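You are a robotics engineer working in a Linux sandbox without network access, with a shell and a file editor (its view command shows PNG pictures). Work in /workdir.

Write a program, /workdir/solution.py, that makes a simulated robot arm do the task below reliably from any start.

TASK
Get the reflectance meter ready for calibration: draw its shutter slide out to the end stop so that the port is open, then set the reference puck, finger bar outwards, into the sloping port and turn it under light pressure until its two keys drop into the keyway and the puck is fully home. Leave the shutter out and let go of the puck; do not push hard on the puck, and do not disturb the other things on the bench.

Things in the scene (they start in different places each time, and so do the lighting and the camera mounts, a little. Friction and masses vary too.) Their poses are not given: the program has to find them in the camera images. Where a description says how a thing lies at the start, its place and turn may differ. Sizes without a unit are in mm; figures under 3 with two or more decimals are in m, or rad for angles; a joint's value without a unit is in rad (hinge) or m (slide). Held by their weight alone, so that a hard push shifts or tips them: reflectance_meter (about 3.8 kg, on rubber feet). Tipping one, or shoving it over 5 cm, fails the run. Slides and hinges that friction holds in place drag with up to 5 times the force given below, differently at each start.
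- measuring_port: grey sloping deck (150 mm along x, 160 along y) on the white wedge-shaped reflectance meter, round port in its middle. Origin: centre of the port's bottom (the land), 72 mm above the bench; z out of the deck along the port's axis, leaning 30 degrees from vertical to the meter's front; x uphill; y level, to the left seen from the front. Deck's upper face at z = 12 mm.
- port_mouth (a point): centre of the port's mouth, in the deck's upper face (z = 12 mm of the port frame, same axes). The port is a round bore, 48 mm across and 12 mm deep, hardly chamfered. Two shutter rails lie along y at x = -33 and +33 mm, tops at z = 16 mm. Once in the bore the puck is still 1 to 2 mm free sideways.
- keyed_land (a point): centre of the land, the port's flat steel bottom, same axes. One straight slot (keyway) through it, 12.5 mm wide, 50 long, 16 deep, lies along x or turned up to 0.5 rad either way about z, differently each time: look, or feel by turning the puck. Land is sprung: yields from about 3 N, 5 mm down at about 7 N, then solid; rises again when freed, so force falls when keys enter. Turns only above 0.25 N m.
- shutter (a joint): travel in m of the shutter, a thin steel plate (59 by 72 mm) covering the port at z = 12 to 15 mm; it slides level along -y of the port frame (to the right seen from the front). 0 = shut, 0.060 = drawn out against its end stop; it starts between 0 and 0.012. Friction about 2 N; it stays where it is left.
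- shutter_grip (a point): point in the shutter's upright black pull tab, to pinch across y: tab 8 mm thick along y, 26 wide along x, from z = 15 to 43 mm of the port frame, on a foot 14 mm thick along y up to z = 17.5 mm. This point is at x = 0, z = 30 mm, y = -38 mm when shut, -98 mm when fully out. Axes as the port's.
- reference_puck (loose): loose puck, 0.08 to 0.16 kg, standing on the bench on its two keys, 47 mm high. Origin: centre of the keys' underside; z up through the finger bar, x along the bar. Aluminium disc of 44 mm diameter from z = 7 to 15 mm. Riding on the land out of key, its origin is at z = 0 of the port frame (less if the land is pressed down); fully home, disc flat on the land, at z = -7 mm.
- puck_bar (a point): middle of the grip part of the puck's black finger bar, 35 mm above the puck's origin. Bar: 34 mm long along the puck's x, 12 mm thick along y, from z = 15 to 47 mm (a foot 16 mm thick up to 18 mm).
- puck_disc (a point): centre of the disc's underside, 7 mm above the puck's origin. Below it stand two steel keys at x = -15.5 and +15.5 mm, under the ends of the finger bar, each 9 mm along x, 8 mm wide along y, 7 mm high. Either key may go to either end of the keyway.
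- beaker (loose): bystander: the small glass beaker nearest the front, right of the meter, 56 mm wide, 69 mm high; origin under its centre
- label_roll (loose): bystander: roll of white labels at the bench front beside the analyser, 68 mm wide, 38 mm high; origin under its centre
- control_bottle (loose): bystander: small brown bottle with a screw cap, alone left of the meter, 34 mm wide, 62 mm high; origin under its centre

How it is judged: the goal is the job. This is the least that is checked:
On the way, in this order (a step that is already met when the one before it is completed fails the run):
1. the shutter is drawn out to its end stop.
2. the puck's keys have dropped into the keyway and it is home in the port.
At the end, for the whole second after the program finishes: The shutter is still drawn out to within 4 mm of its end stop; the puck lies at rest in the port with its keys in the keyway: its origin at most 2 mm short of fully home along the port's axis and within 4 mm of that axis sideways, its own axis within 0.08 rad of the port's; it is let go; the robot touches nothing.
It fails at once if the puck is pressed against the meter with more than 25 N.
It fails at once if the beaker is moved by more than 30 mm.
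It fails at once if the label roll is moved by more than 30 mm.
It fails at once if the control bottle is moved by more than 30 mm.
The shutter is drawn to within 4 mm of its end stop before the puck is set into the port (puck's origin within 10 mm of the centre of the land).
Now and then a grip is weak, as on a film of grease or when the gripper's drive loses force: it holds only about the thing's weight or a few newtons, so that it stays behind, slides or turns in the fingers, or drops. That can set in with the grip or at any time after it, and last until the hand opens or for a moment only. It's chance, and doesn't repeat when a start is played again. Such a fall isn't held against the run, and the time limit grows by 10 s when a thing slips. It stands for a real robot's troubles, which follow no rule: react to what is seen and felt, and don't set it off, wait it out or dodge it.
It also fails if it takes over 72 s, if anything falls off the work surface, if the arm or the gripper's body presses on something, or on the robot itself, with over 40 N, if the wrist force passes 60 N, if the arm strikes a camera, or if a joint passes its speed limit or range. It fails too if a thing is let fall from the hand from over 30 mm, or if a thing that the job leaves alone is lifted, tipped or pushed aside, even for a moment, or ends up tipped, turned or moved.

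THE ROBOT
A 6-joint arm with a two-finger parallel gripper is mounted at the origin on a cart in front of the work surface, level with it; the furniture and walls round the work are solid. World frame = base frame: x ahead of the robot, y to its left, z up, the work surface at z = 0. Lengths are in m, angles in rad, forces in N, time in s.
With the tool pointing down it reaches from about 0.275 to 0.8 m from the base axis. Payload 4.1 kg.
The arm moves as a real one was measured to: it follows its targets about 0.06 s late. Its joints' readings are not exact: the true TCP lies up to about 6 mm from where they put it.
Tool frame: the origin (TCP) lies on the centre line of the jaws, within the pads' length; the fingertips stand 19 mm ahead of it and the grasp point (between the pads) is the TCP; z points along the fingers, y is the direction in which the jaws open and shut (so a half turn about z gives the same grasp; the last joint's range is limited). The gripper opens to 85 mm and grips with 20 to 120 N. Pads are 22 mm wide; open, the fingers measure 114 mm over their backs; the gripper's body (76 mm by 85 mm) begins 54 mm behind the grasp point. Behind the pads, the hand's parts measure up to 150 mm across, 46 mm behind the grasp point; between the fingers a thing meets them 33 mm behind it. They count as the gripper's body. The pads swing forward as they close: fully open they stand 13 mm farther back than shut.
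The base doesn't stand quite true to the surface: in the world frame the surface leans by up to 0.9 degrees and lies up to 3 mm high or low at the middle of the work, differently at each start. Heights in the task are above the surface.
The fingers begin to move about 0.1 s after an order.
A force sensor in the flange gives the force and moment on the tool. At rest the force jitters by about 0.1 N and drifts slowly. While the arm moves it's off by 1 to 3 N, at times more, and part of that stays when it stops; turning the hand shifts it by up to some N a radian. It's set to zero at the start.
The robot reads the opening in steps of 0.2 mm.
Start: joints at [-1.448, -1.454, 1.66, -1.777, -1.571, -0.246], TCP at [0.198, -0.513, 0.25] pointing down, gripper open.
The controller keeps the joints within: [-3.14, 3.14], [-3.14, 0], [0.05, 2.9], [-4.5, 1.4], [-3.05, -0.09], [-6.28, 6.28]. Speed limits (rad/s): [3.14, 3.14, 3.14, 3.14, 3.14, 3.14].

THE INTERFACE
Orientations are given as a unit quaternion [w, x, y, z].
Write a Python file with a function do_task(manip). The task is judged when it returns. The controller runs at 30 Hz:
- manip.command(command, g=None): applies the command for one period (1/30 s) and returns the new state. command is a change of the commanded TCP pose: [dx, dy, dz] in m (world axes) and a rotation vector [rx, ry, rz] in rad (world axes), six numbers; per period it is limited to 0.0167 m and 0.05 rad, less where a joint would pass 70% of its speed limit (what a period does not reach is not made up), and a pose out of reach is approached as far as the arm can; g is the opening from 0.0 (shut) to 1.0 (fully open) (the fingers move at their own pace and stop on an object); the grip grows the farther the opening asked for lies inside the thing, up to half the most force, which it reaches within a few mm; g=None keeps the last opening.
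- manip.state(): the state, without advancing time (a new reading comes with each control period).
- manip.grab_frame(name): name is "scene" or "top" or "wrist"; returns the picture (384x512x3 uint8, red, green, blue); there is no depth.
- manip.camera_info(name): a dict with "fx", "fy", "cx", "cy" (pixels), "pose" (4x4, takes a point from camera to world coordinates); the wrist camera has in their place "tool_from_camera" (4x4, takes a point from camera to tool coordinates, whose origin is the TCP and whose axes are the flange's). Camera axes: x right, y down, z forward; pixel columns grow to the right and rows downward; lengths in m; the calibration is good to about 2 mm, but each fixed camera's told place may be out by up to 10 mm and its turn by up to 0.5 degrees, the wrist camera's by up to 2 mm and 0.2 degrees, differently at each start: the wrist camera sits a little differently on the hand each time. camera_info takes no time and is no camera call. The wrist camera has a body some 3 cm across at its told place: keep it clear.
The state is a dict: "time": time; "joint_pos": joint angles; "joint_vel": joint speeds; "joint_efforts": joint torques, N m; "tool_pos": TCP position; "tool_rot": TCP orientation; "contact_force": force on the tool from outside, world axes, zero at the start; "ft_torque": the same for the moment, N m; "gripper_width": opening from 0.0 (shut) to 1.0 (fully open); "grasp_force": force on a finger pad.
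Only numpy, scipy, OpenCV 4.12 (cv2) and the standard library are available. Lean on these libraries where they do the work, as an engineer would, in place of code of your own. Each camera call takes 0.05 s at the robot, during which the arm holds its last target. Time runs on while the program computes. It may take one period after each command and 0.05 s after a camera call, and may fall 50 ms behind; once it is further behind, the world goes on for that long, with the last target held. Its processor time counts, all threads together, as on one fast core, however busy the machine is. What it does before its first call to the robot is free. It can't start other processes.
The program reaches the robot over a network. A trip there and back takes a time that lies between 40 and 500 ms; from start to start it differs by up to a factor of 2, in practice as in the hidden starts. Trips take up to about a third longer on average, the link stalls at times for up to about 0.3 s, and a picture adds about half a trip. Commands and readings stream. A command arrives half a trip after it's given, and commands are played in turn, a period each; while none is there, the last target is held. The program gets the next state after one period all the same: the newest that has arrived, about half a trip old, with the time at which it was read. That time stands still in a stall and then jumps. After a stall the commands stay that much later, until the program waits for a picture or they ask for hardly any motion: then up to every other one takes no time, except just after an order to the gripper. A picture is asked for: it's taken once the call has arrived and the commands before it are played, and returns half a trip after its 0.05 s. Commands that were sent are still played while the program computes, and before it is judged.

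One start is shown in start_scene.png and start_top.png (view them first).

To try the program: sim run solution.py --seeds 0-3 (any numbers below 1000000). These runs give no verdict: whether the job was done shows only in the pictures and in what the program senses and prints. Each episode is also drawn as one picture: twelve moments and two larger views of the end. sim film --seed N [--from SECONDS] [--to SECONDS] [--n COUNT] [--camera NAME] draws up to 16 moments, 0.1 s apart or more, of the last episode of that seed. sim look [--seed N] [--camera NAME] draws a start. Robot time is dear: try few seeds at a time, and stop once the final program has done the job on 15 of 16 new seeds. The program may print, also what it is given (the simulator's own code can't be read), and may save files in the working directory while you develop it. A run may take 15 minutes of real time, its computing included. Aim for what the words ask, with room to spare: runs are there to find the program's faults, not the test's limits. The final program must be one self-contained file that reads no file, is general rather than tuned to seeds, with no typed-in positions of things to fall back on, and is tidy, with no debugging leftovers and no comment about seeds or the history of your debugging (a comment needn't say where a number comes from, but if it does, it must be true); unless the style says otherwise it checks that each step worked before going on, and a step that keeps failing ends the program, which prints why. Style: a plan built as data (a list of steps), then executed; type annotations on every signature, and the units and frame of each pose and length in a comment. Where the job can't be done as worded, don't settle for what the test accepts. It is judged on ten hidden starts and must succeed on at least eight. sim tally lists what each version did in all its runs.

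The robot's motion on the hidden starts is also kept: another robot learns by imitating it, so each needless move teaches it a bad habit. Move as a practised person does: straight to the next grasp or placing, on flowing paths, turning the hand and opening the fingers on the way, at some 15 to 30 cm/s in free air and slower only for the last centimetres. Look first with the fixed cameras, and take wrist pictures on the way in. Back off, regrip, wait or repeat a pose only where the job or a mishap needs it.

View /workdir/start_scene.png

View /workdir/start_top.png

```bash
cd /workdir; ls -la; sim --help; sim run --help; sim look --help; sim film --help; python -V; nproc
```

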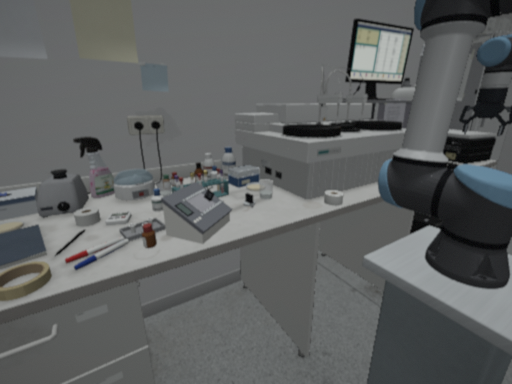

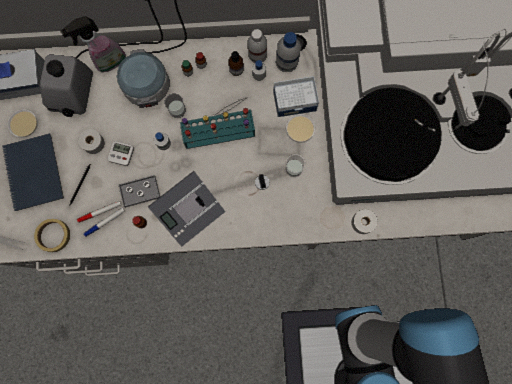

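```text
total 588
drwxr-xr-x  3 agent agent   4096 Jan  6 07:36 .
drwxr-xr-x 23 root  root    4096 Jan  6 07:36 ..
drwxr-xr-x  2 agent agent   4096 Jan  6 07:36 pics
-rw-r--r--  1 agent agent 228055 Jan  1  1970 start_scene.png
-rw-r--r--  1 agent agent 358031 Jan  1  1970 start_top.png
usage: sim [-h] {run,look,film,tally} ...

positional arguments:
  {run,look,film,tally}

options:
  -h, --help            show this help message and exit
usage: sim run [-h] [--seeds SEEDS] [--film] program

positional arguments:
  program

options:
  -h, --help     show this help message and exit
  --seeds SEEDS
  --film
usage: sim look [-h] [--seed SEED] [--camera CAMERA]

options:
  -h, --help       show this help message and exit
  --seed SEED
  --camera CAMERA
usage: sim film [-h] [--seed SEED] [--from START] [--to STOP] [--n N]
                [--camera CAMERA]

options:
  -h, --help       show this help message and exit
  --seed SEED
  --from START
  --to STOP
  --n N
  --camera CAMERA
Python 3.13.15
4
```

```bash
cd /workdir; for s in 1 2 3; do sim look --seed $s; done; sim look --seed 1 --camera wrist; ls pics; python -c "import cv2,scipy,numpy;print(cv2.__version__,scipy.__version__,numpy.__version__)"; pip list 2>/dev/null
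```

```text
picture: /workdir/pics/look_1.png
picture: /workdir/pics/look_2.png
picture: /workdir/pics/look_3.png
picture: /workdir/pics/look_4.png
look_1.png
look_2.png
look_3.png
look_4.png
4.12.0 1.16.1 2.3.5
```

View /workdir/pics/look_1.png

View /workdir/pics/look_2.png

View /workdir/pics/look_4.png

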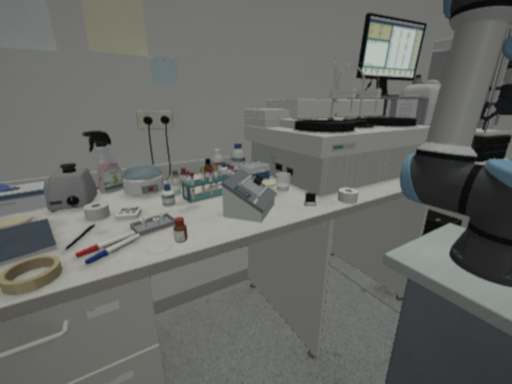

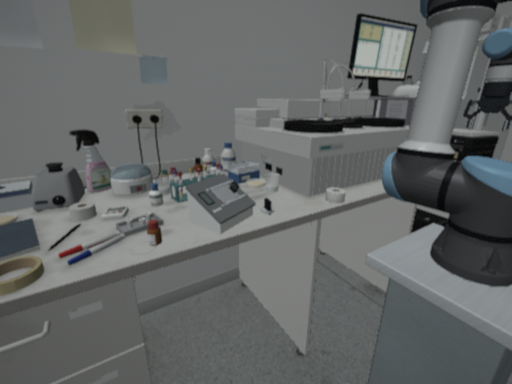

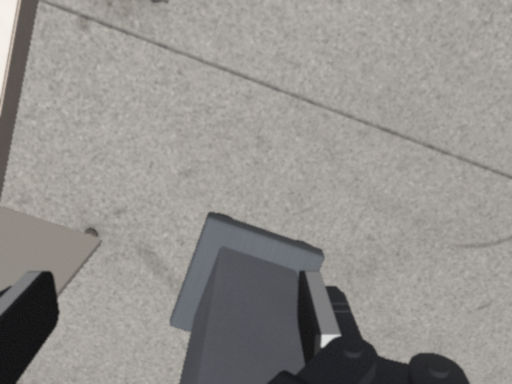

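```bash
cd /workdir; mkdir -p d; cat > grab.py <<'E'
import numpy as np, cv2, pickle, os, glob
def do_task(m):
    n=len(glob.glob('/workdir/d/s*.pkl'))
    out={'state':m.state()}
    for c in ('top','scene','wrist'):
        t=m.state()['time']
        out[c]=m.grab_frame(c); out[c+'_info']=m.camera_info(c)
        s=m.command([0]*6)
        print(c,t,s['time'])
    if n==0: print(out['state'],[out[c+'_info'] for c in ('top','scene','wrist')])
    pickle.dump(out,open(f'/workdir/d/s{n:02d}.pkl','wb'))
E
time sim run grab.py --seeds 0-7; ls d pics
```

```text
seed 0: ran (2.12 s)
  peaks (forces smoothed over 0.04 s; joint_speed as a share of its limit): {'wrist_N': 0.02, 'joint_speed': 0.0}
  printed:
    top 0.0 0.2
    scene 0.2 0.4417
    wrist 0.4417 0.7083
    {'time': 0.0, 'joint_pos': array([-1.448124, -1.453512,  1.660032, -1.777296, -1.5708  , -0.246144]), 'joint_vel': array([ 1.55389392e-03, -1.04829966e-03, -3.71464249e-03, -8.93798314e-04,
           -3.34637143e-03,  4.27633011e-05]), 'joint_efforts': array([-1.42627985e-01, -2.76309240e+01, -2.27200115e+01, -2.53771955e+00,
           -8.34768743e-04,  1.79989403e-03]), 'tool_pos': array([ 0.19826111, -0.51299148,  0.25029665]), 'tool_rot': array([-6.40022957e-06,  8.24776214e-01, -5.65459279e-01, -8.10585085e-06]), 'contact_force': array([0., 0., 0.]), 'ft_torque': array([-9.06042205e-05, -1.27483033e-03,  7.71158123e-04]), 'grasp_force': 0.0, 'gripper_width': 1.0001405152224825} [{'fx': 478.702043818902, 'fy': 478.702043818902, 'cx': 257.6946693278716, 'cy': 194.5767343452652, 'pose': array([[-2.71636076e-04, -9.81097780e-01,  1.93512459e-01,
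             2.86550125e-01],
           [-9.99980698e-01,  1.46767386e-03,  6.03734117e-03,
             2.74109088e-01],
           [-6.20723520e-03, -1.93507084e-01, -9.81079242e-01,
             1.37945335e+00],
           [ 0.00000000e+00,  0.00000000e+00,  0.00000000e+00,
             1.00000000e+00]])}, {'fx': 254.7926057511187, 'fy': 254.7926057511187, 'cx': 254.55811532278835, 'cy': 184.9231347712527, 'pose': array([[-0.54028317, -0.24454059,  0.80516706, -0.16281989],
           [-0.84074998,  0.19681023, -0.50438597,  0.66555152],
           [-0.03512227, -0.94945544, -0.31193075,  0.34358375],
           [ 0.        ,  0.        ,  0.        ,  1.        ]])}, {'fx': 417.4682940049897, 'fy': 417.4682940049897, 'cx': 248.2025705049809, 'cy': 189.24813335661102, 'tool_from_camera': array([[-1.35601065e-03, -9.50302435e-01, -3.11325301e-01,
             7.97384502e-02],
           [ 9.99999056e-01, -1.35801753e-03, -2.10333068e-04,
             2.39008365e-02],
           [-2.22905189e-04, -3.11325293e-01,  9.50303379e-01,
            -1.22955923e-01],
           [ 0.00000000e+00,  0.00000000e+00,  0.00000000e+00,
             1.00000000e+00]])}]
seed 1: ran (1.96 s)
  peaks (forces smoothed over 0.04 s; joint_speed as a share of its limit): {'wrist_N': 0.03, 'joint_speed': 0.0}
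  printed:
    top 0.0 0.1667
    scene 0.1667 0.375
    wrist 0.375 0.575
    {'time': 0.0, 'joint_pos': array([-1.4481  , -1.453488,  1.660008, -1.77732 , -1.570788, -0.246084]), 'joint_vel': array([-0.00081724,  0.00084928, -0.00279716, -0.00020649,  0.00408858,
            0.00243144]), 'joint_efforts': array([ 3.51404201e-01, -2.79353473e+01, -2.26709329e+01, -2.52448197e+00,
            2.56848484e-02,  4.26253400e-03]), 'tool_pos': array([ 0.19827843, -0.51300246,  0.25029786]), 'tool_rot': array([-1.38058357e-06,  8.24766036e-01, -5.65474125e-01,  4.33600925e-06]), 'contact_force': array([0., 0., 0.]), 'ft_torque': array([0.01477601, 0.0098501 , 0.00556776]), 'grasp_force': 0.0, 'gripper_width': 1.0001405152224825} [{'fx': 478.702043818902, 'fy': 478.702043818902, 'cx': 257.6946693278716, 'cy': 194.5767343452652, 'pose': array([[-0.01887936, -0.98729588,  0.15776699,  0.29804024],
           [-0.99981989,  0.01833702, -0.00489258,  0.2775702 ],
           [ 0.00193745, -0.15783095, -0.98746425,  1.37178604],
           [ 0.        ,  0.        ,  0.        ,  1.        ]])}, {'fx': 254.7926057511187, 'fy': 254.7926057511187, 'cx': 254.55811532278835, 'cy': 184.9231347712527, 'pose': array([[-5.06700231e-01, -2.75117290e-01,  8.17046726e-01,
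            -1.40784029e-01],
           [-8.62122308e-01,  1.61638837e-01, -4.80227043e-01,
             6.88237161e-01],
           [ 5.22803929e-05, -9.47725363e-01, -3.19087189e-01,
             3.44091251e-01],
           [ 0.00000000e+00,  0.00000000e+00,  0.00000000e+00,
             1.00000000e+00]])}, {'fx': 417.4682940049897, 'fy': 417.4682940049897, 'cx': 248.2025705049809, 'cy': 189.24813335661102, 'tool_from_camera': array([[-1.35601065e-03, -9.50302435e-01, -3.11325301e-01,
             7.97386005e-02],
           [ 9.99999056e-01, -1.35801753e-03, -2.10333068e-04,
             2.38994987e-02],
           [-2.22905189e-04, -3.11325293e-01,  9.50303379e-01,
            -1.22956124e-01],
           [ 0.00000000e+00,  0.00000000e+00,  0.00000000e+00,
             1.00000000e+00]])}]
seed 2: ran (2.13 s)
  peaks (forces smoothed over 0.04 s; joint_speed as a share of its limit): {'wrist_N': 0.03, 'joint_speed': 0.0}
  printed:
    top 0.0 0.1917
    scene 0.1917 0.4417
    wrist 0.4417 0.7083
    {'time': 0.0, 'joint_pos': array([-1.448064, -1.453488,  1.66002 , -1.777296, -1.570824, -0.246072]), 'joint_vel': array([-0.00083075, -0.00118616,  0.00231005,  0.00103935,  0.00208329,
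           -0.00263362]), 'joint_efforts': array([-2.58786473e-01, -2.75734960e+01, -2.27294912e+01, -2.54041382e+00,
           -5.55174916e-03, -3.34169560e-03]), 'tool_pos': array([ 0.19828657, -0.5129864 ,  0.25028965]), 'tool_rot': array([-2.94955050e-06,  8.24772822e-01, -5.65464227e-01, -2.10714769e-05]), 'contact_force': array([0., 0., 0.]), 'ft_torque': array([-0.00022683,  0.00214663,  0.00161876]), 'grasp_force': 0.0, 'gripper_width': 1.0001405152224825} [{'fx': 478.702043818902, 'fy': 478.702043818902, 'cx': 257.6946693278716, 'cy': 194.5767343452652, 'pose': array([[-0.02953997, -0.9806493 ,  0.19353122,  0.26710065],
           [-0.99936598,  0.0328251 ,  0.01378936,  0.25242028],
           [-0.01987521, -0.19300118, -0.98099721,  1.40093   ],
           [ 0.        ,  0.        ,  0.        ,  1.        ]])}, {'fx': 254.7926057511187, 'fy': 254.7926057511187, 'cx': 254.55811532278835, 'cy': 184.9231347712527, 'pose': array([[-0.51964221, -0.26817146,  0.81120653, -0.16976086],
           [-0.85430907,  0.17566096, -0.48918221,  0.66776212],
           [-0.01131261, -0.94722083, -0.32038216,  0.34376337],
           [ 0.        ,  0.        ,  0.        ,  1.        ]])}, {'fx': 417.4682940049897, 'fy': 417.4682940049897, 'cx': 248.2025705049809, 'cy': 189.24813335661102, 'tool_from_camera': array([[-1.35601065e-03, -9.50302435e-01, -3.11325301e-01,
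             7.97376850e-02],
           [ 9.99999056e-01, -1.35801753e-03, -2.10333068e-04,
             2.38987301e-02],
           [-2.22905189e-04, -3.11325293e-01,  9.50303379e-01,
            -1.22956798e-01],
           [ 0.00000000e+00,  0.00000000e+00,  0.00000000e+00,
             1.00000000e+00]])}]
seed 3: ran (2.19 s)
  peaks (forces smoothed over 0.04 s; joint_speed as a share of its limit): {'wrist_N': 0.02, 'joint_speed': 0.0}
  printed:
    top 0.0 0.2083
    scene 0.2083 0.475
    wrist 0.475 0.7667
    {'time': 0.0, 'joint_pos': array([-1.448088, -1.453488,  1.659996, -1.777296, -1.570764, -0.246096]), 'joint_vel': array([-1.53677604e-03,  1.65751760e-03,  1.05580096e-03,  8.57685791e-04,
            1.33553466e-05, -1.62324153e-03]), 'joint_efforts': array([-4.60898898e-01, -2.78695408e+01, -2.26853954e+01, -2.52310942e+00,
           -2.19903729e-02, -7.30116991e-04]), 'tool_pos': array([ 0.19829039, -0.51299726,  0.25030126]), 'tool_rot': array([-1.38227125e-05,  8.24772822e-01, -5.65464227e-01,  9.35531480e-06]), 'contact_force': array([0., 0., 0.]), 'ft_torque': array([-0.01163233,  0.00182194,  0.00886762]), 'grasp_force': 0.0, 'gripper_width': 1.0001405152224825} [{'fx': 478.702043818902, 'fy': 478.702043818902, 'cx': 257.6946693278716, 'cy': 194.5767343452652, 'pose': array([[-0.01208427, -0.98141509,  0.19151602,  0.26483732],
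           [-0.99990083,  0.01324536,  0.00478356,  0.26081306],
           [-0.00723136, -0.19143922, -0.98147783,  1.39020837],
           [ 0.        ,  0.        ,  0.        ,  1.        ]])}, {'fx': 254.7926057511187, 'fy': 254.7926057511187, 'cx': 254.55811532278835, 'cy': 184.9231347712527, 'pose': array([[-0.49961204, -0.26070432,  0.82608781, -0.16306782],
           [-0.86615159,  0.13602412, -0.4809146 ,  0.6824378 ],
           [ 0.01300864, -0.955788  , -0.29376875,  0.33573255],
           [ 0.        ,  0.        ,  0.        ,  1.        ]])}, {'fx': 417.4682940049897, 'fy': 417.4682940049897, 'cx': 248.2025705049809, 'cy': 189.24813335661102, 'tool_from_camera': array([[-1.35601065e-03, -9.50302435e-01, -3.11325301e-01,
             7.97385244e-02],
           [ 9.99999056e-01, -1.35801753e-03, -2.10333068e-04,
             2.39002860e-02],
           [-2.22905189e-04, -3.11325293e-01,  9.50303379e-01,
            -1.22955998e-01],
           [ 0.00000000e+00,  0.00000000e+00,  0.00000000e+00,
             1.00000000e+00]])}]
seed 4: ran (1.93 s)
  peaks (forces smoothed over 0.04 s; joint_speed as a share of its limit): {'wrist_N': 0.01, 'joint_speed': 0.0}
  printed:
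    top 0.0 0.1583
    scene 0.1583 0.3583
    wrist 0.3583 0.5583
seed 5: ran (2.1 s)
  peaks (forces smoothed over 0.04 s; joint_speed as a share of its limit): {'wrist_N': 0.02, 'joint_speed': 0.0}
  printed:
    top 0.0 0.1917
    scene 0.1917 0.4333
    wrist 0.4333 0.6917
seed 6: ran (2.1 s)
  peaks (forces smoothed over 0.04 s; joint_speed as a share of its limit): {'wrist_N': 0.02, 'joint_speed': 0.0}
  printed:
    top 0.0 0.1917
    scene 0.1917 0.4333
    wrist 0.4333 0.6833
seed 7: ran (2.17 s)
  peaks (forces smoothed over 0.04 s; joint_speed as a share of its limit): {'wrist_N': 0.02, 'joint_speed': 0.0}
  printed:
    top 0.0 0.2083
    scene 0.2083 0.475
    wrist 0.475 0.7417
seed 0 drawn, picture: /workdir/pics/film_8_0.png
seed 1 drawn, picture: /workdir/pics/film_8_1.png
seed 2 drawn, picture: /workdir/pics/film_8_2.png
seed 3 drawn, picture: /workdir/pics/film_8_3.png
seed 4 drawn, picture: /workdir/pics/film_8_4.png
seed 5 drawn, picture: /workdir/pics/film_8_5.png
seed 6 drawn, picture: /workdir/pics/film_8_6.png
seed 7 drawn, picture: /workdir/pics/film_8_7.png
8 run
d:
s00.pkl
s01.pkl

pics:
film_8_0.png
film_8_1.png
film_8_2.png
film_8_3.png
film_8_4.png
film_8_5.png
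film_8_6.png
film_8_7.png
look_1.png
look_2.png
look_3.png
look_4.png

real	0m17.038s
user	0m0.026s
sys	0m0.004s
```

```bash
cd /workdir; rm d/*; cat > grab.py <<'E'
import numpy as np, pickle
def do_task(m):
    out={'state':m.state()}
    for c in ('top','scene','wrist'):
        out[c]=m.grab_frame(c); out[c+'_info']=m.camera_info(c)
    n=int(out['top_info']['pose'][0,3]*1e6)
    print(n)
    pickle.dump(out,open(f'/workdir/d/s{n}.pkl','wb'))
E
sim run grab.py --seeds 0-11 | grep -E '^seed .*ran|^    [0-9]' | paste - - | tee ids.txt
awk '{print "mv d/s"$NF".pkl d/seed"$2+0".pkl"}' ids.txt | sh; ls d
cat > v.py <<'E'
import pickle,cv2,numpy as np
def rect(img,info,z,x0=.3,x1=.8,y0=-.1,y1=.7,r=.001):
    xs=np.arange(x1,x0,-r); ys=np.arange(y1,y0,-r)
    X,Y=np.meshgrid(xs,ys,indexing='ij')
    P=np.stack([X,Y,np.full_like(X,z)],-1)
    T=info['pose']; c=(P-T[:3,3])@T[:3,:3]
    return cv2.remap(img,(c[...,0]/c[...,2]*info['fx']+info['cx']).astype('f4'),(c[...,1]/c[...,2]*info['fy']+info['cy']).astype('f4'),cv2.INTER_CUBIC)
if __name__=='__main__':
  ims=[]
  for s in range(12):
    d=pickle.load(open(f'd/seed{s}.pkl','rb'))
    ims.append(rect(d['top'],d['top_info'],0.04,.35,.75,.05,.65))
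  cv2.imwrite('o.png',np.vstack([np.hstack(ims[i:i+3]) for i in range(0,12,3)])[...,::-1])
E
python v.py
```

View /workdir/o.png

```text
seed 0: ran (1.97 s)	    286550
seed 1: ran (1.82 s)	    298040
seed 2: ran (1.97 s)	    267100
seed 3: ran (2.01 s)	    264837
seed 4: ran (1.78 s)	    295759
seed 5: ran (1.92 s)	    258760
seed 6: ran (1.94 s)	    279448
seed 7: ran (2.0 s)	    271138
seed 8: ran (1.8 s)	    265793
seed 9: ran (1.91 s)	    271829
seed 10: ran (2.0 s)	    286920
seed 11: ran (1.87 s)	    250468
seed0.pkl
seed1.pkl
seed10.pkl
seed11.pkl
seed2.pkl
seed3.pkl
seed4.pkl
seed5.pkl
seed6.pkl
seed7.pkl
seed8.pkl
seed9.pkl
```

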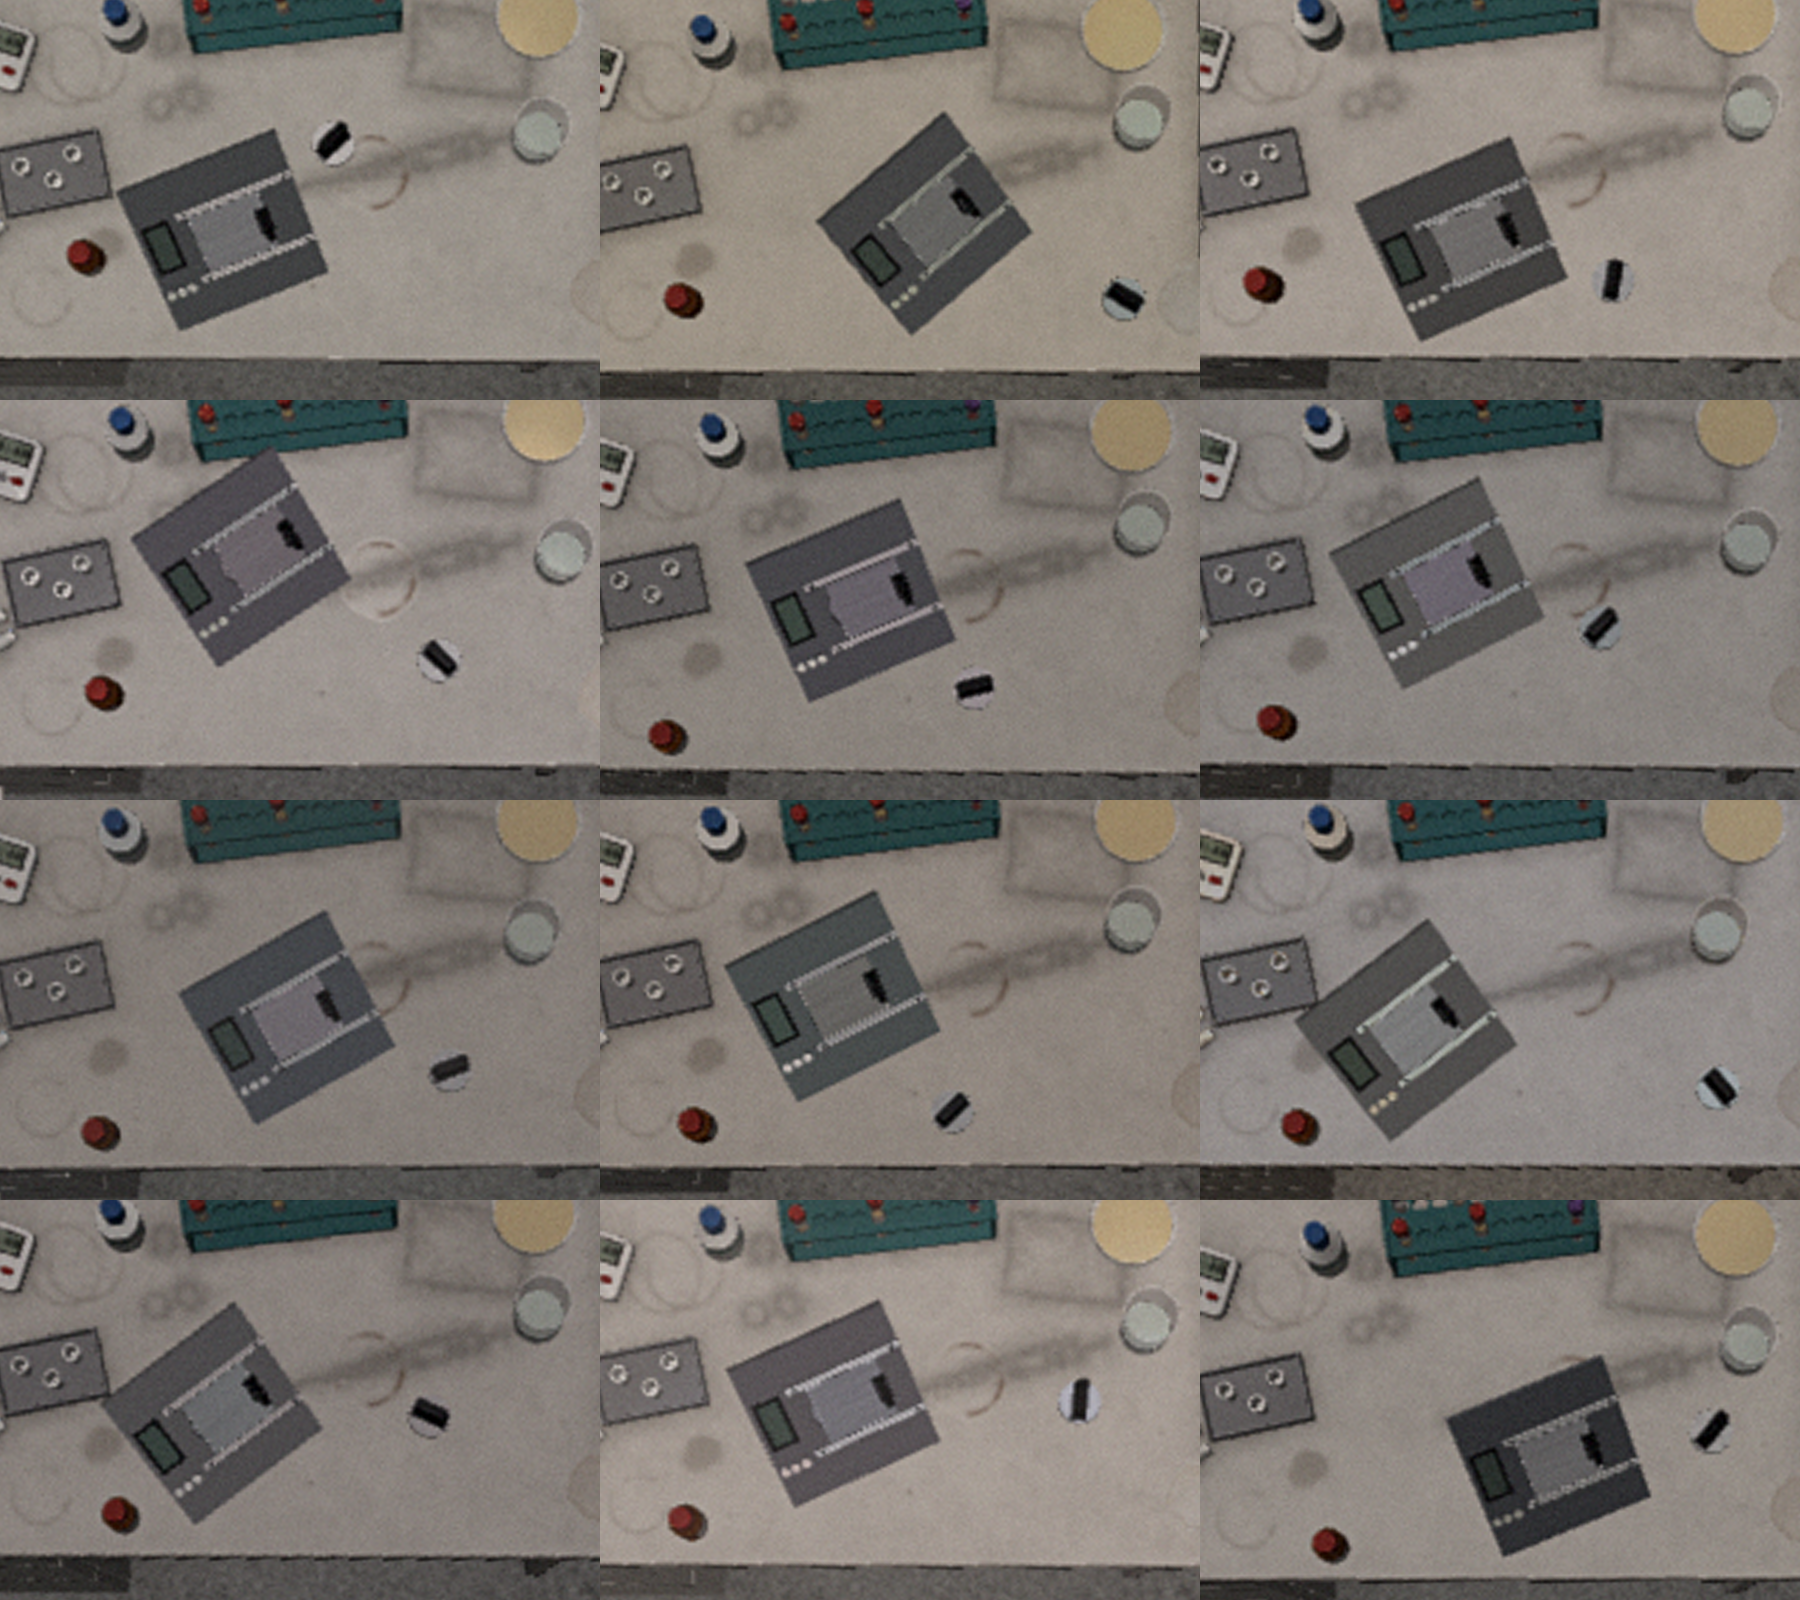

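```bash
cd /workdir; cat > base.py <<'E'
import numpy as np, cv2
from scipy.spatial.transform import Rotation as Rot, Slerp
def pose(p=(0,0,0),r=(0,0,0)):
    T=np.eye(4); T[:3,:3]=Rot.from_rotvec(r).as_matrix(); T[:3,3]=p; return T
def port_pose(x,y,yaw): return pose((x,y,.072),(0,0,yaw))@pose(r=(0,-np.pi/6,0))
def tf(T,P): return np.asarray(P)@T[:3,:3].T+T[:3,3]
def proj(info,T,P):
    c=tf(np.linalg.inv(T),P); return np.stack([c[...,0]/c[...,2]*info['fx']+info['cx'],c[...,1]/c[...,2]*info['fy']+info['cy']],-1)
def plan(img,info,z,r,x0=.3,x1=.85,y0=-.2,y1=.75):
    X,Y=np.meshgrid(np.arange(x0,x1,r),np.arange(y0,y1,r))
    uv=proj(info,info['pose'],np.stack([X,Y,np.full_like(X,z)],-1)).astype('f4')
    return cv2.remap(img,uv,None,cv2.INTER_LINEAR),X,Y
def match(g,n,r,paint,angles):
    u,v=np.meshgrid(*(2*[(np.arange(2*n+1)-n)*r]))
    best=(-1,)
    for a in angles:
        t=paint(u*np.cos(a)+v*np.sin(a),-u*np.sin(a)+v*np.cos(a)).astype('f4')
        s=cv2.matchTemplate(g,cv2.GaussianBlur(t,(0,0),.8),cv2.TM_CCOEFF_NORMED)
        _,m,_,(i,j)=cv2.minMaxLoc(s)
        if m>best[0]: best=(m,j+n,i+n,a)
    return best
def meter(d):
    g,X,Y=plan(d['top'].mean(2).astype('f4'),d['top_info'],.082,.004)
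    def paint(u,v):
        t=np.ones_like(u); t[(abs(u)<.069)&(abs(v)<.08)]=.3; t[(abs(u)<.032)&(abs(v)<.038)]=.65
        t[(abs(u)<.02)&(abs(v-.06)<.013)]=.1
        return t
    m,j,i,a=match(g,25,.004,paint,np.radians(np.arange(-60,91,5)))
    return m,X[j,i]+.006*np.cos(a),Y[j,i]+.006*np.sin(a),a
def puck(d):
    g,X,Y=plan(d['top'].max(2).astype('f4'),d['top_info'],.033,.002)
    def paint(u,v): return 1.-((abs(u)<.018)&(abs(v)<.008))
    m,j,i,a=match(g,15,.002,paint,np.radians(np.arange(0,180,10)))
    return m,X[j,i],Y[j,i],a
if __name__=='__main__':
    import pickle,time
    for s in range(12):
        d=pickle.load(open(f'd/seed{s}.pkl','rb')); t=time.time()
        m=meter(d); p=puck(d)
        print(s,np.round(m,3),np.round(p,3),np.round(tf(np.linalg.inv(pose((m[1],m[2],0),(0,0,m[3]))),[p[1],p[2],0])[:2],3),round(np.degrees(p[3]-m[3]))%180,round(time.time()-t,2))
E
python base.py
python - <<'E'
import pickle,cv2,numpy as np
d=pickle.load(open('/workdir/d/seed0.pkl','rb'))
cv2.imwrite('/workdir/o.png',cv2.resize(d['scene'][...,::-1],None,fx=3,fy=3,interpolation=cv2.INTER_CUBIC))
E
```

View /workdir/o.png

```text
0 [0.808 0.518 0.426 0.349] [0.929 0.61  0.318 2.443] [ 0.05  -0.133] 120 0.06
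1 [0.897 0.525 0.328 0.698] [0.957 0.454 0.124 1.047] [-0.185 -0.111] 20 0.05
2 [0.864 0.509 0.387 0.436] [0.946 0.47  0.238 2.967] [-0.099 -0.118] 145 0.05
3 [0.799 0.581 0.403 0.611] [0.961 0.492 0.21  0.873] [-0.184 -0.107] 15 0.05
4 [0.78  0.549 0.399 0.436] [0.973 0.464 0.276 1.745] [-0.129 -0.075] 75 0.05
5 [0.764 0.565 0.411 0.436] [0.944 0.524 0.25  2.443] [-0.105 -0.128] 115 0.05
6 [0.817 0.529 0.363 0.524] [0.955 0.482 0.2   1.92 ] [-0.122 -0.118] 80 0.05
7 [0.782 0.549 0.415 0.436] [0.958 0.44  0.298 2.269] [-0.148 -0.059] 105 0.05
8 [0.708 0.517 0.439 0.611] [0.97  0.464 0.13  0.698] [-0.221 -0.223] 5 0.05
9 [0.747 0.533 0.435 0.611] [0.944 0.538 0.22  1.047] [-0.119 -0.179] 25 0.05
10 [0.804 0.545 0.415 0.436] [0.919 0.552 0.17  2.967] [-0.097 -0.224] 145 0.05
11 [0.891 0.49  0.302 0.349] [0.939 0.522 0.136 2.443] [-0.026 -0.167] 120 0.05
```

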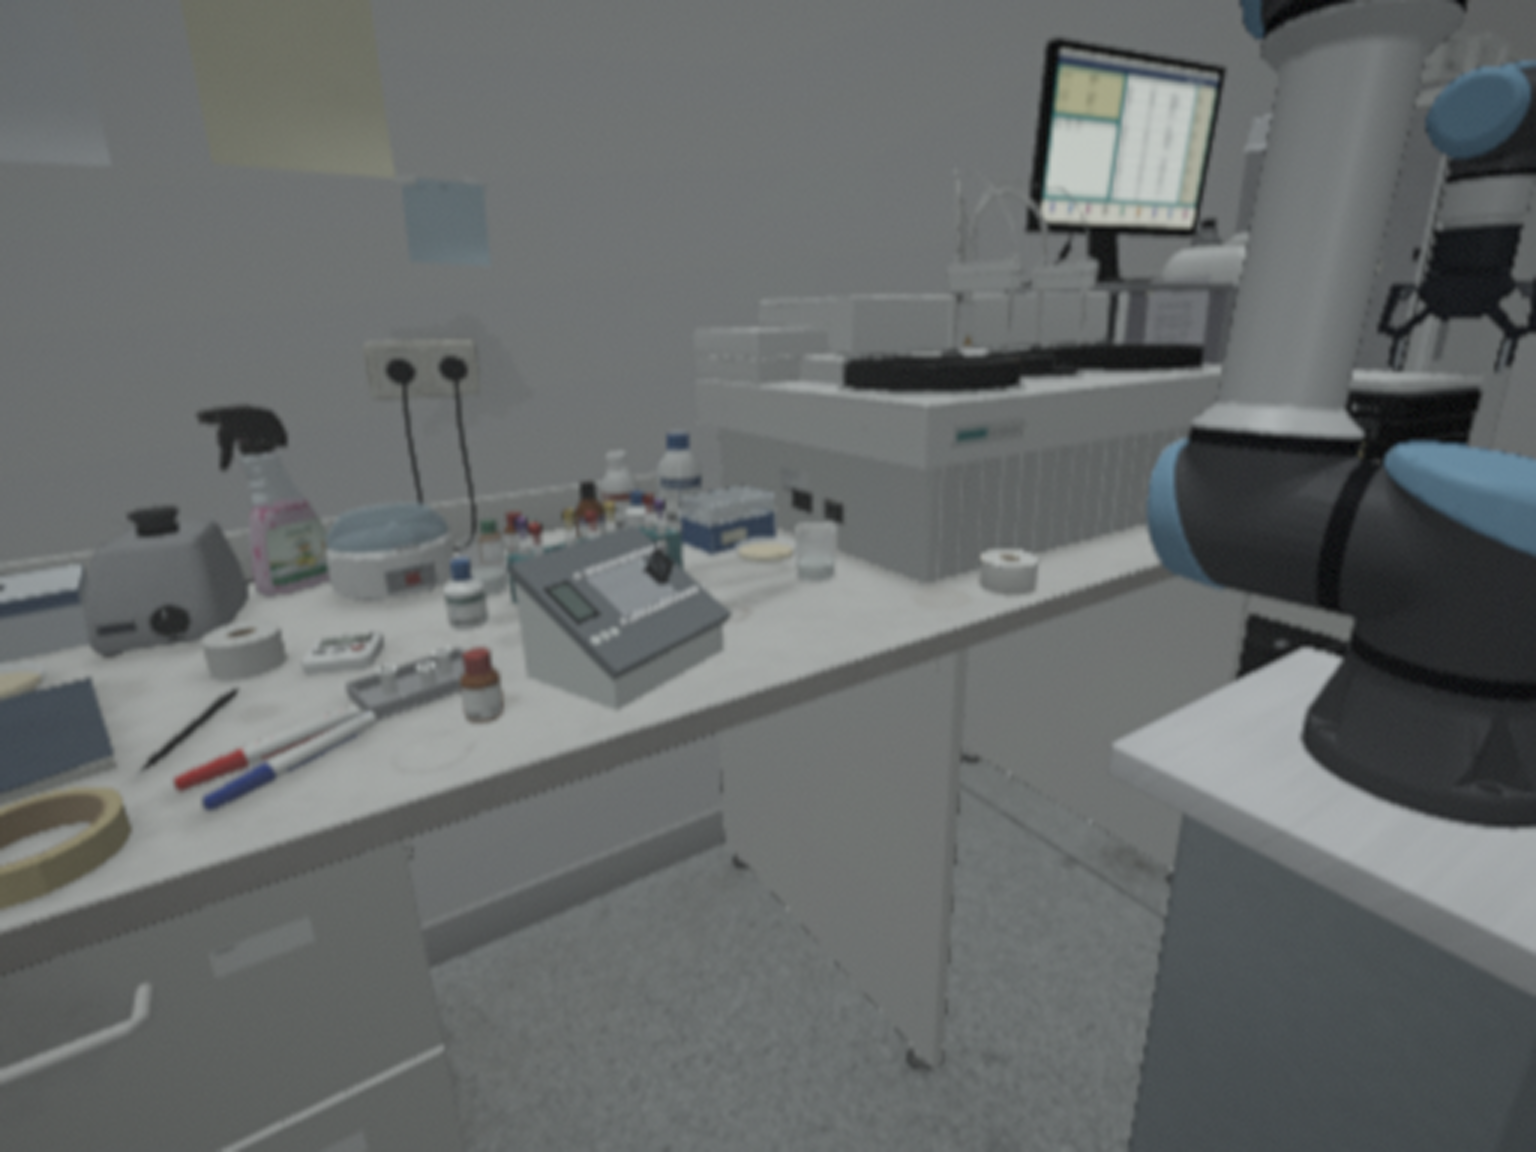

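```bash
cd /workdir; cat > mot.py <<'E'
class Arm:
    def __init__(s,m):
        s.m=m; s.s=m.state(); s.T=s.meas(); s.g=1.; s.log=[]
    def meas(s):
        T=np.eye(4); T[:3,:3]=Rot.from_quat(s.s['tool_rot'],scalar_first=True).as_matrix(); T[:3,3]=s.s['tool_pos']; return T
    def step(s,T=None,g=None):
        T=s.T if T is None else T
        if g is not None: s.g=g
        s.s=s.m.command(np.r_[T[:3,3]-s.T[:3,3],Rot.from_matrix(T[:3,:3]@s.T[:3,:3].T).as_rotvec()],s.g); s.T=T
        s.log.append((s.s,T))
    def move(s,legs,g=None,blend=.4):
        Ts=[s.T]+[l[0] for l in legs]; t=[0]
        for A,(B,v) in zip(Ts,legs):
            t.append(t[-1]+max(np.linalg.norm(B[:3,3]-A[:3,3])/v,Rot.from_matrix(B[:3,:3]@A[:3,:3].T).magnitude()/1.2,1e-3))
        Ts=np.array(Ts); k=np.hanning(int(blend*30)+2)[1:-1]; k/=k.sum()
        tt=np.clip(np.arange(-len(k)+2,t[-1]*30+len(k))/30,0,t[-1])
        q=Slerp(t,Rot.from_matrix(Ts[:,:3,:3]))(tt).as_quat()
        for i in range(1,len(q)):
            if q[i]@q[i-1]<0:q[i]*=-1
        X=np.c_[np.array([np.interp(tt,t,Ts[:,i,3]) for i in range(3)]).T,q]
        X=np.array([np.convolve(c,k,'valid') for c in X.T]).T
        for x in X: s.step(pose(x[:3],Rot.from_quat(x[3:]).as_rotvec()),g)
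    def wait(s,n,g=None):
        for _ in range(n): s.step(None,g)
    def shot(s):
        t0=s.s['time']
        im=s.m.grab_frame('wrist'); s.s=s.m.state(); i=s.m.camera_info('wrist')
        print('shot',t0,s.s['time'],np.round((s.meas()-s.T)[:3,3]*1e3,2))
        return dict(img=im,info=i,tool=s.meas(),cmd=s.T)
DOWN=pose(r=(np.pi,0,0))
E
(sed '/^if __name__/,$d' base.py; cat mot.py; cat <<'E'
import pickle
def do_task(m):
    a=Arm(m); d=dict(top=m.grab_frame('top'),top_info=m.camera_info('top'))
    _,x,y,yaw=meter(d); _,px,py,pa=puck(d)
    P=port_pose(x,y,yaw)
    look=P@pose((0,-.044,.11))@DOWN
    a.move([(pose((.33,-.2,.28),(0,0,-.6))@DOWN,.3),(pose((.37,.1,.26),(0,0,0))@DOWN,.3),(look,.3)],g=.4,blend=.6)
    sh=[a.shot()]; a.wait(10); sh.append(a.shot())
    a.move([(P@pose((0,-.044,.075))@DOWN,.1)]); sh.append(a.shot())
    pa=(pa-yaw+np.pi/2)%np.pi-np.pi/2+yaw
    a.move([(pose((px,py,.19),(0,0,pa))@DOWN,.25),(pose((px,py,.14),(0,0,pa))@DOWN,.25)]); sh.append(a.shot())
    a.wait(5)
    n=int(d['top_info']['pose'][0,3]*1e6); print(n)
    pickle.dump(dict(d,sh=sh,P=P,puck=(px,py,pa),log=a.log),open(f'/workdir/d/e{n}.pkl','wb'))
E
) > ex.py; sim run ex.py --seeds 0-3
python - <<'E'
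import pickle,cv2,numpy as np,glob
rows=[]
for n in (286550,298040,267100,264837):
    d=pickle.load(open(f'/workdir/d/e{n}.pkl','rb')); rows.append(np.hstack([d['sh'][i]['img'] for i in (0,2,3)]))
cv2.imwrite('/workdir/o.png',np.vstack(rows)[...,::-1])
E
```

View /workdir/o.png

```text
seed 0: ran (9.03 s, 0.05 s of it while the program computed)
  peaks (forces smoothed over 0.04 s; joint_speed as a share of its limit): {'wrist_N': 1.98, 'joint_speed': 0.35}
  printed:
    shot 3.9417 4.175 [-0.01  0.02 -0.05]
    shot 4.5 4.7333 [ 0.02 -0.02  0.01]
    shot 5.4583 5.7 [ 0.01 -0.01 -0.06]
    shot 7.2333 7.45 [-0.02 -0.02 -0.17]
    286550
seed 1: ran (8.29 s, 0.05 s of it while the program computed)
  peaks (forces smoothed over 0.04 s; joint_speed as a share of its limit): {'wrist_N': 1.89, 'joint_speed': 0.44}
  printed:
    shot 3.6833 3.8583 [-0.01  0.01 -0.1 ]
    shot 4.1917 4.375 [0.01 0.01 0.02]
    shot 5.1167 5.2833 [-0.01 -0.   -0.08]
    shot 6.55 6.7333 [-0.05  0.01 -0.11]
    298040
seed 2: ran (8.63 s, 0.05 s of it while the program computed)
  peaks (forces smoothed over 0.04 s; joint_speed as a share of its limit): {'wrist_N': 1.94, 'joint_speed': 0.46}
  printed:
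    shot 3.8083 4.0417 [-0.02  0.01 -0.06]
    shot 4.3833 4.6167 [-0.02 -0.02  0.  ]
    shot 5.35 5.5917 [ 0.01 -0.03 -0.03]
    shot 6.8167 7.0583 [-0.04 -0.03 -0.1 ]
    267100
seed 3: ran (8.95 s, 0.05 s of it while the program computed)
  peaks (forces smoothed over 0.04 s; joint_speed as a share of its limit): {'wrist_N': 1.95, 'joint_speed': 0.43}
  printed:
    shot 4.025 4.275 [-0.01  0.   -0.06]
    shot 4.6083 4.85 [-0.02 -0.01  0.01]
    shot 5.5833 5.8417 [-0.01 -0.01 -0.04]
    shot 7.1 7.3167 [-0.06 -0.02 -0.15]
    264837
seed 0 drawn, picture: /workdir/pics/film_24_0.png
seed 1 drawn, picture: /workdir/pics/film_24_1.png
seed 2 drawn, picture: /workdir/pics/film_24_2.png
seed 3 drawn, picture: /workdir/pics/film_24_3.png
4 run
```

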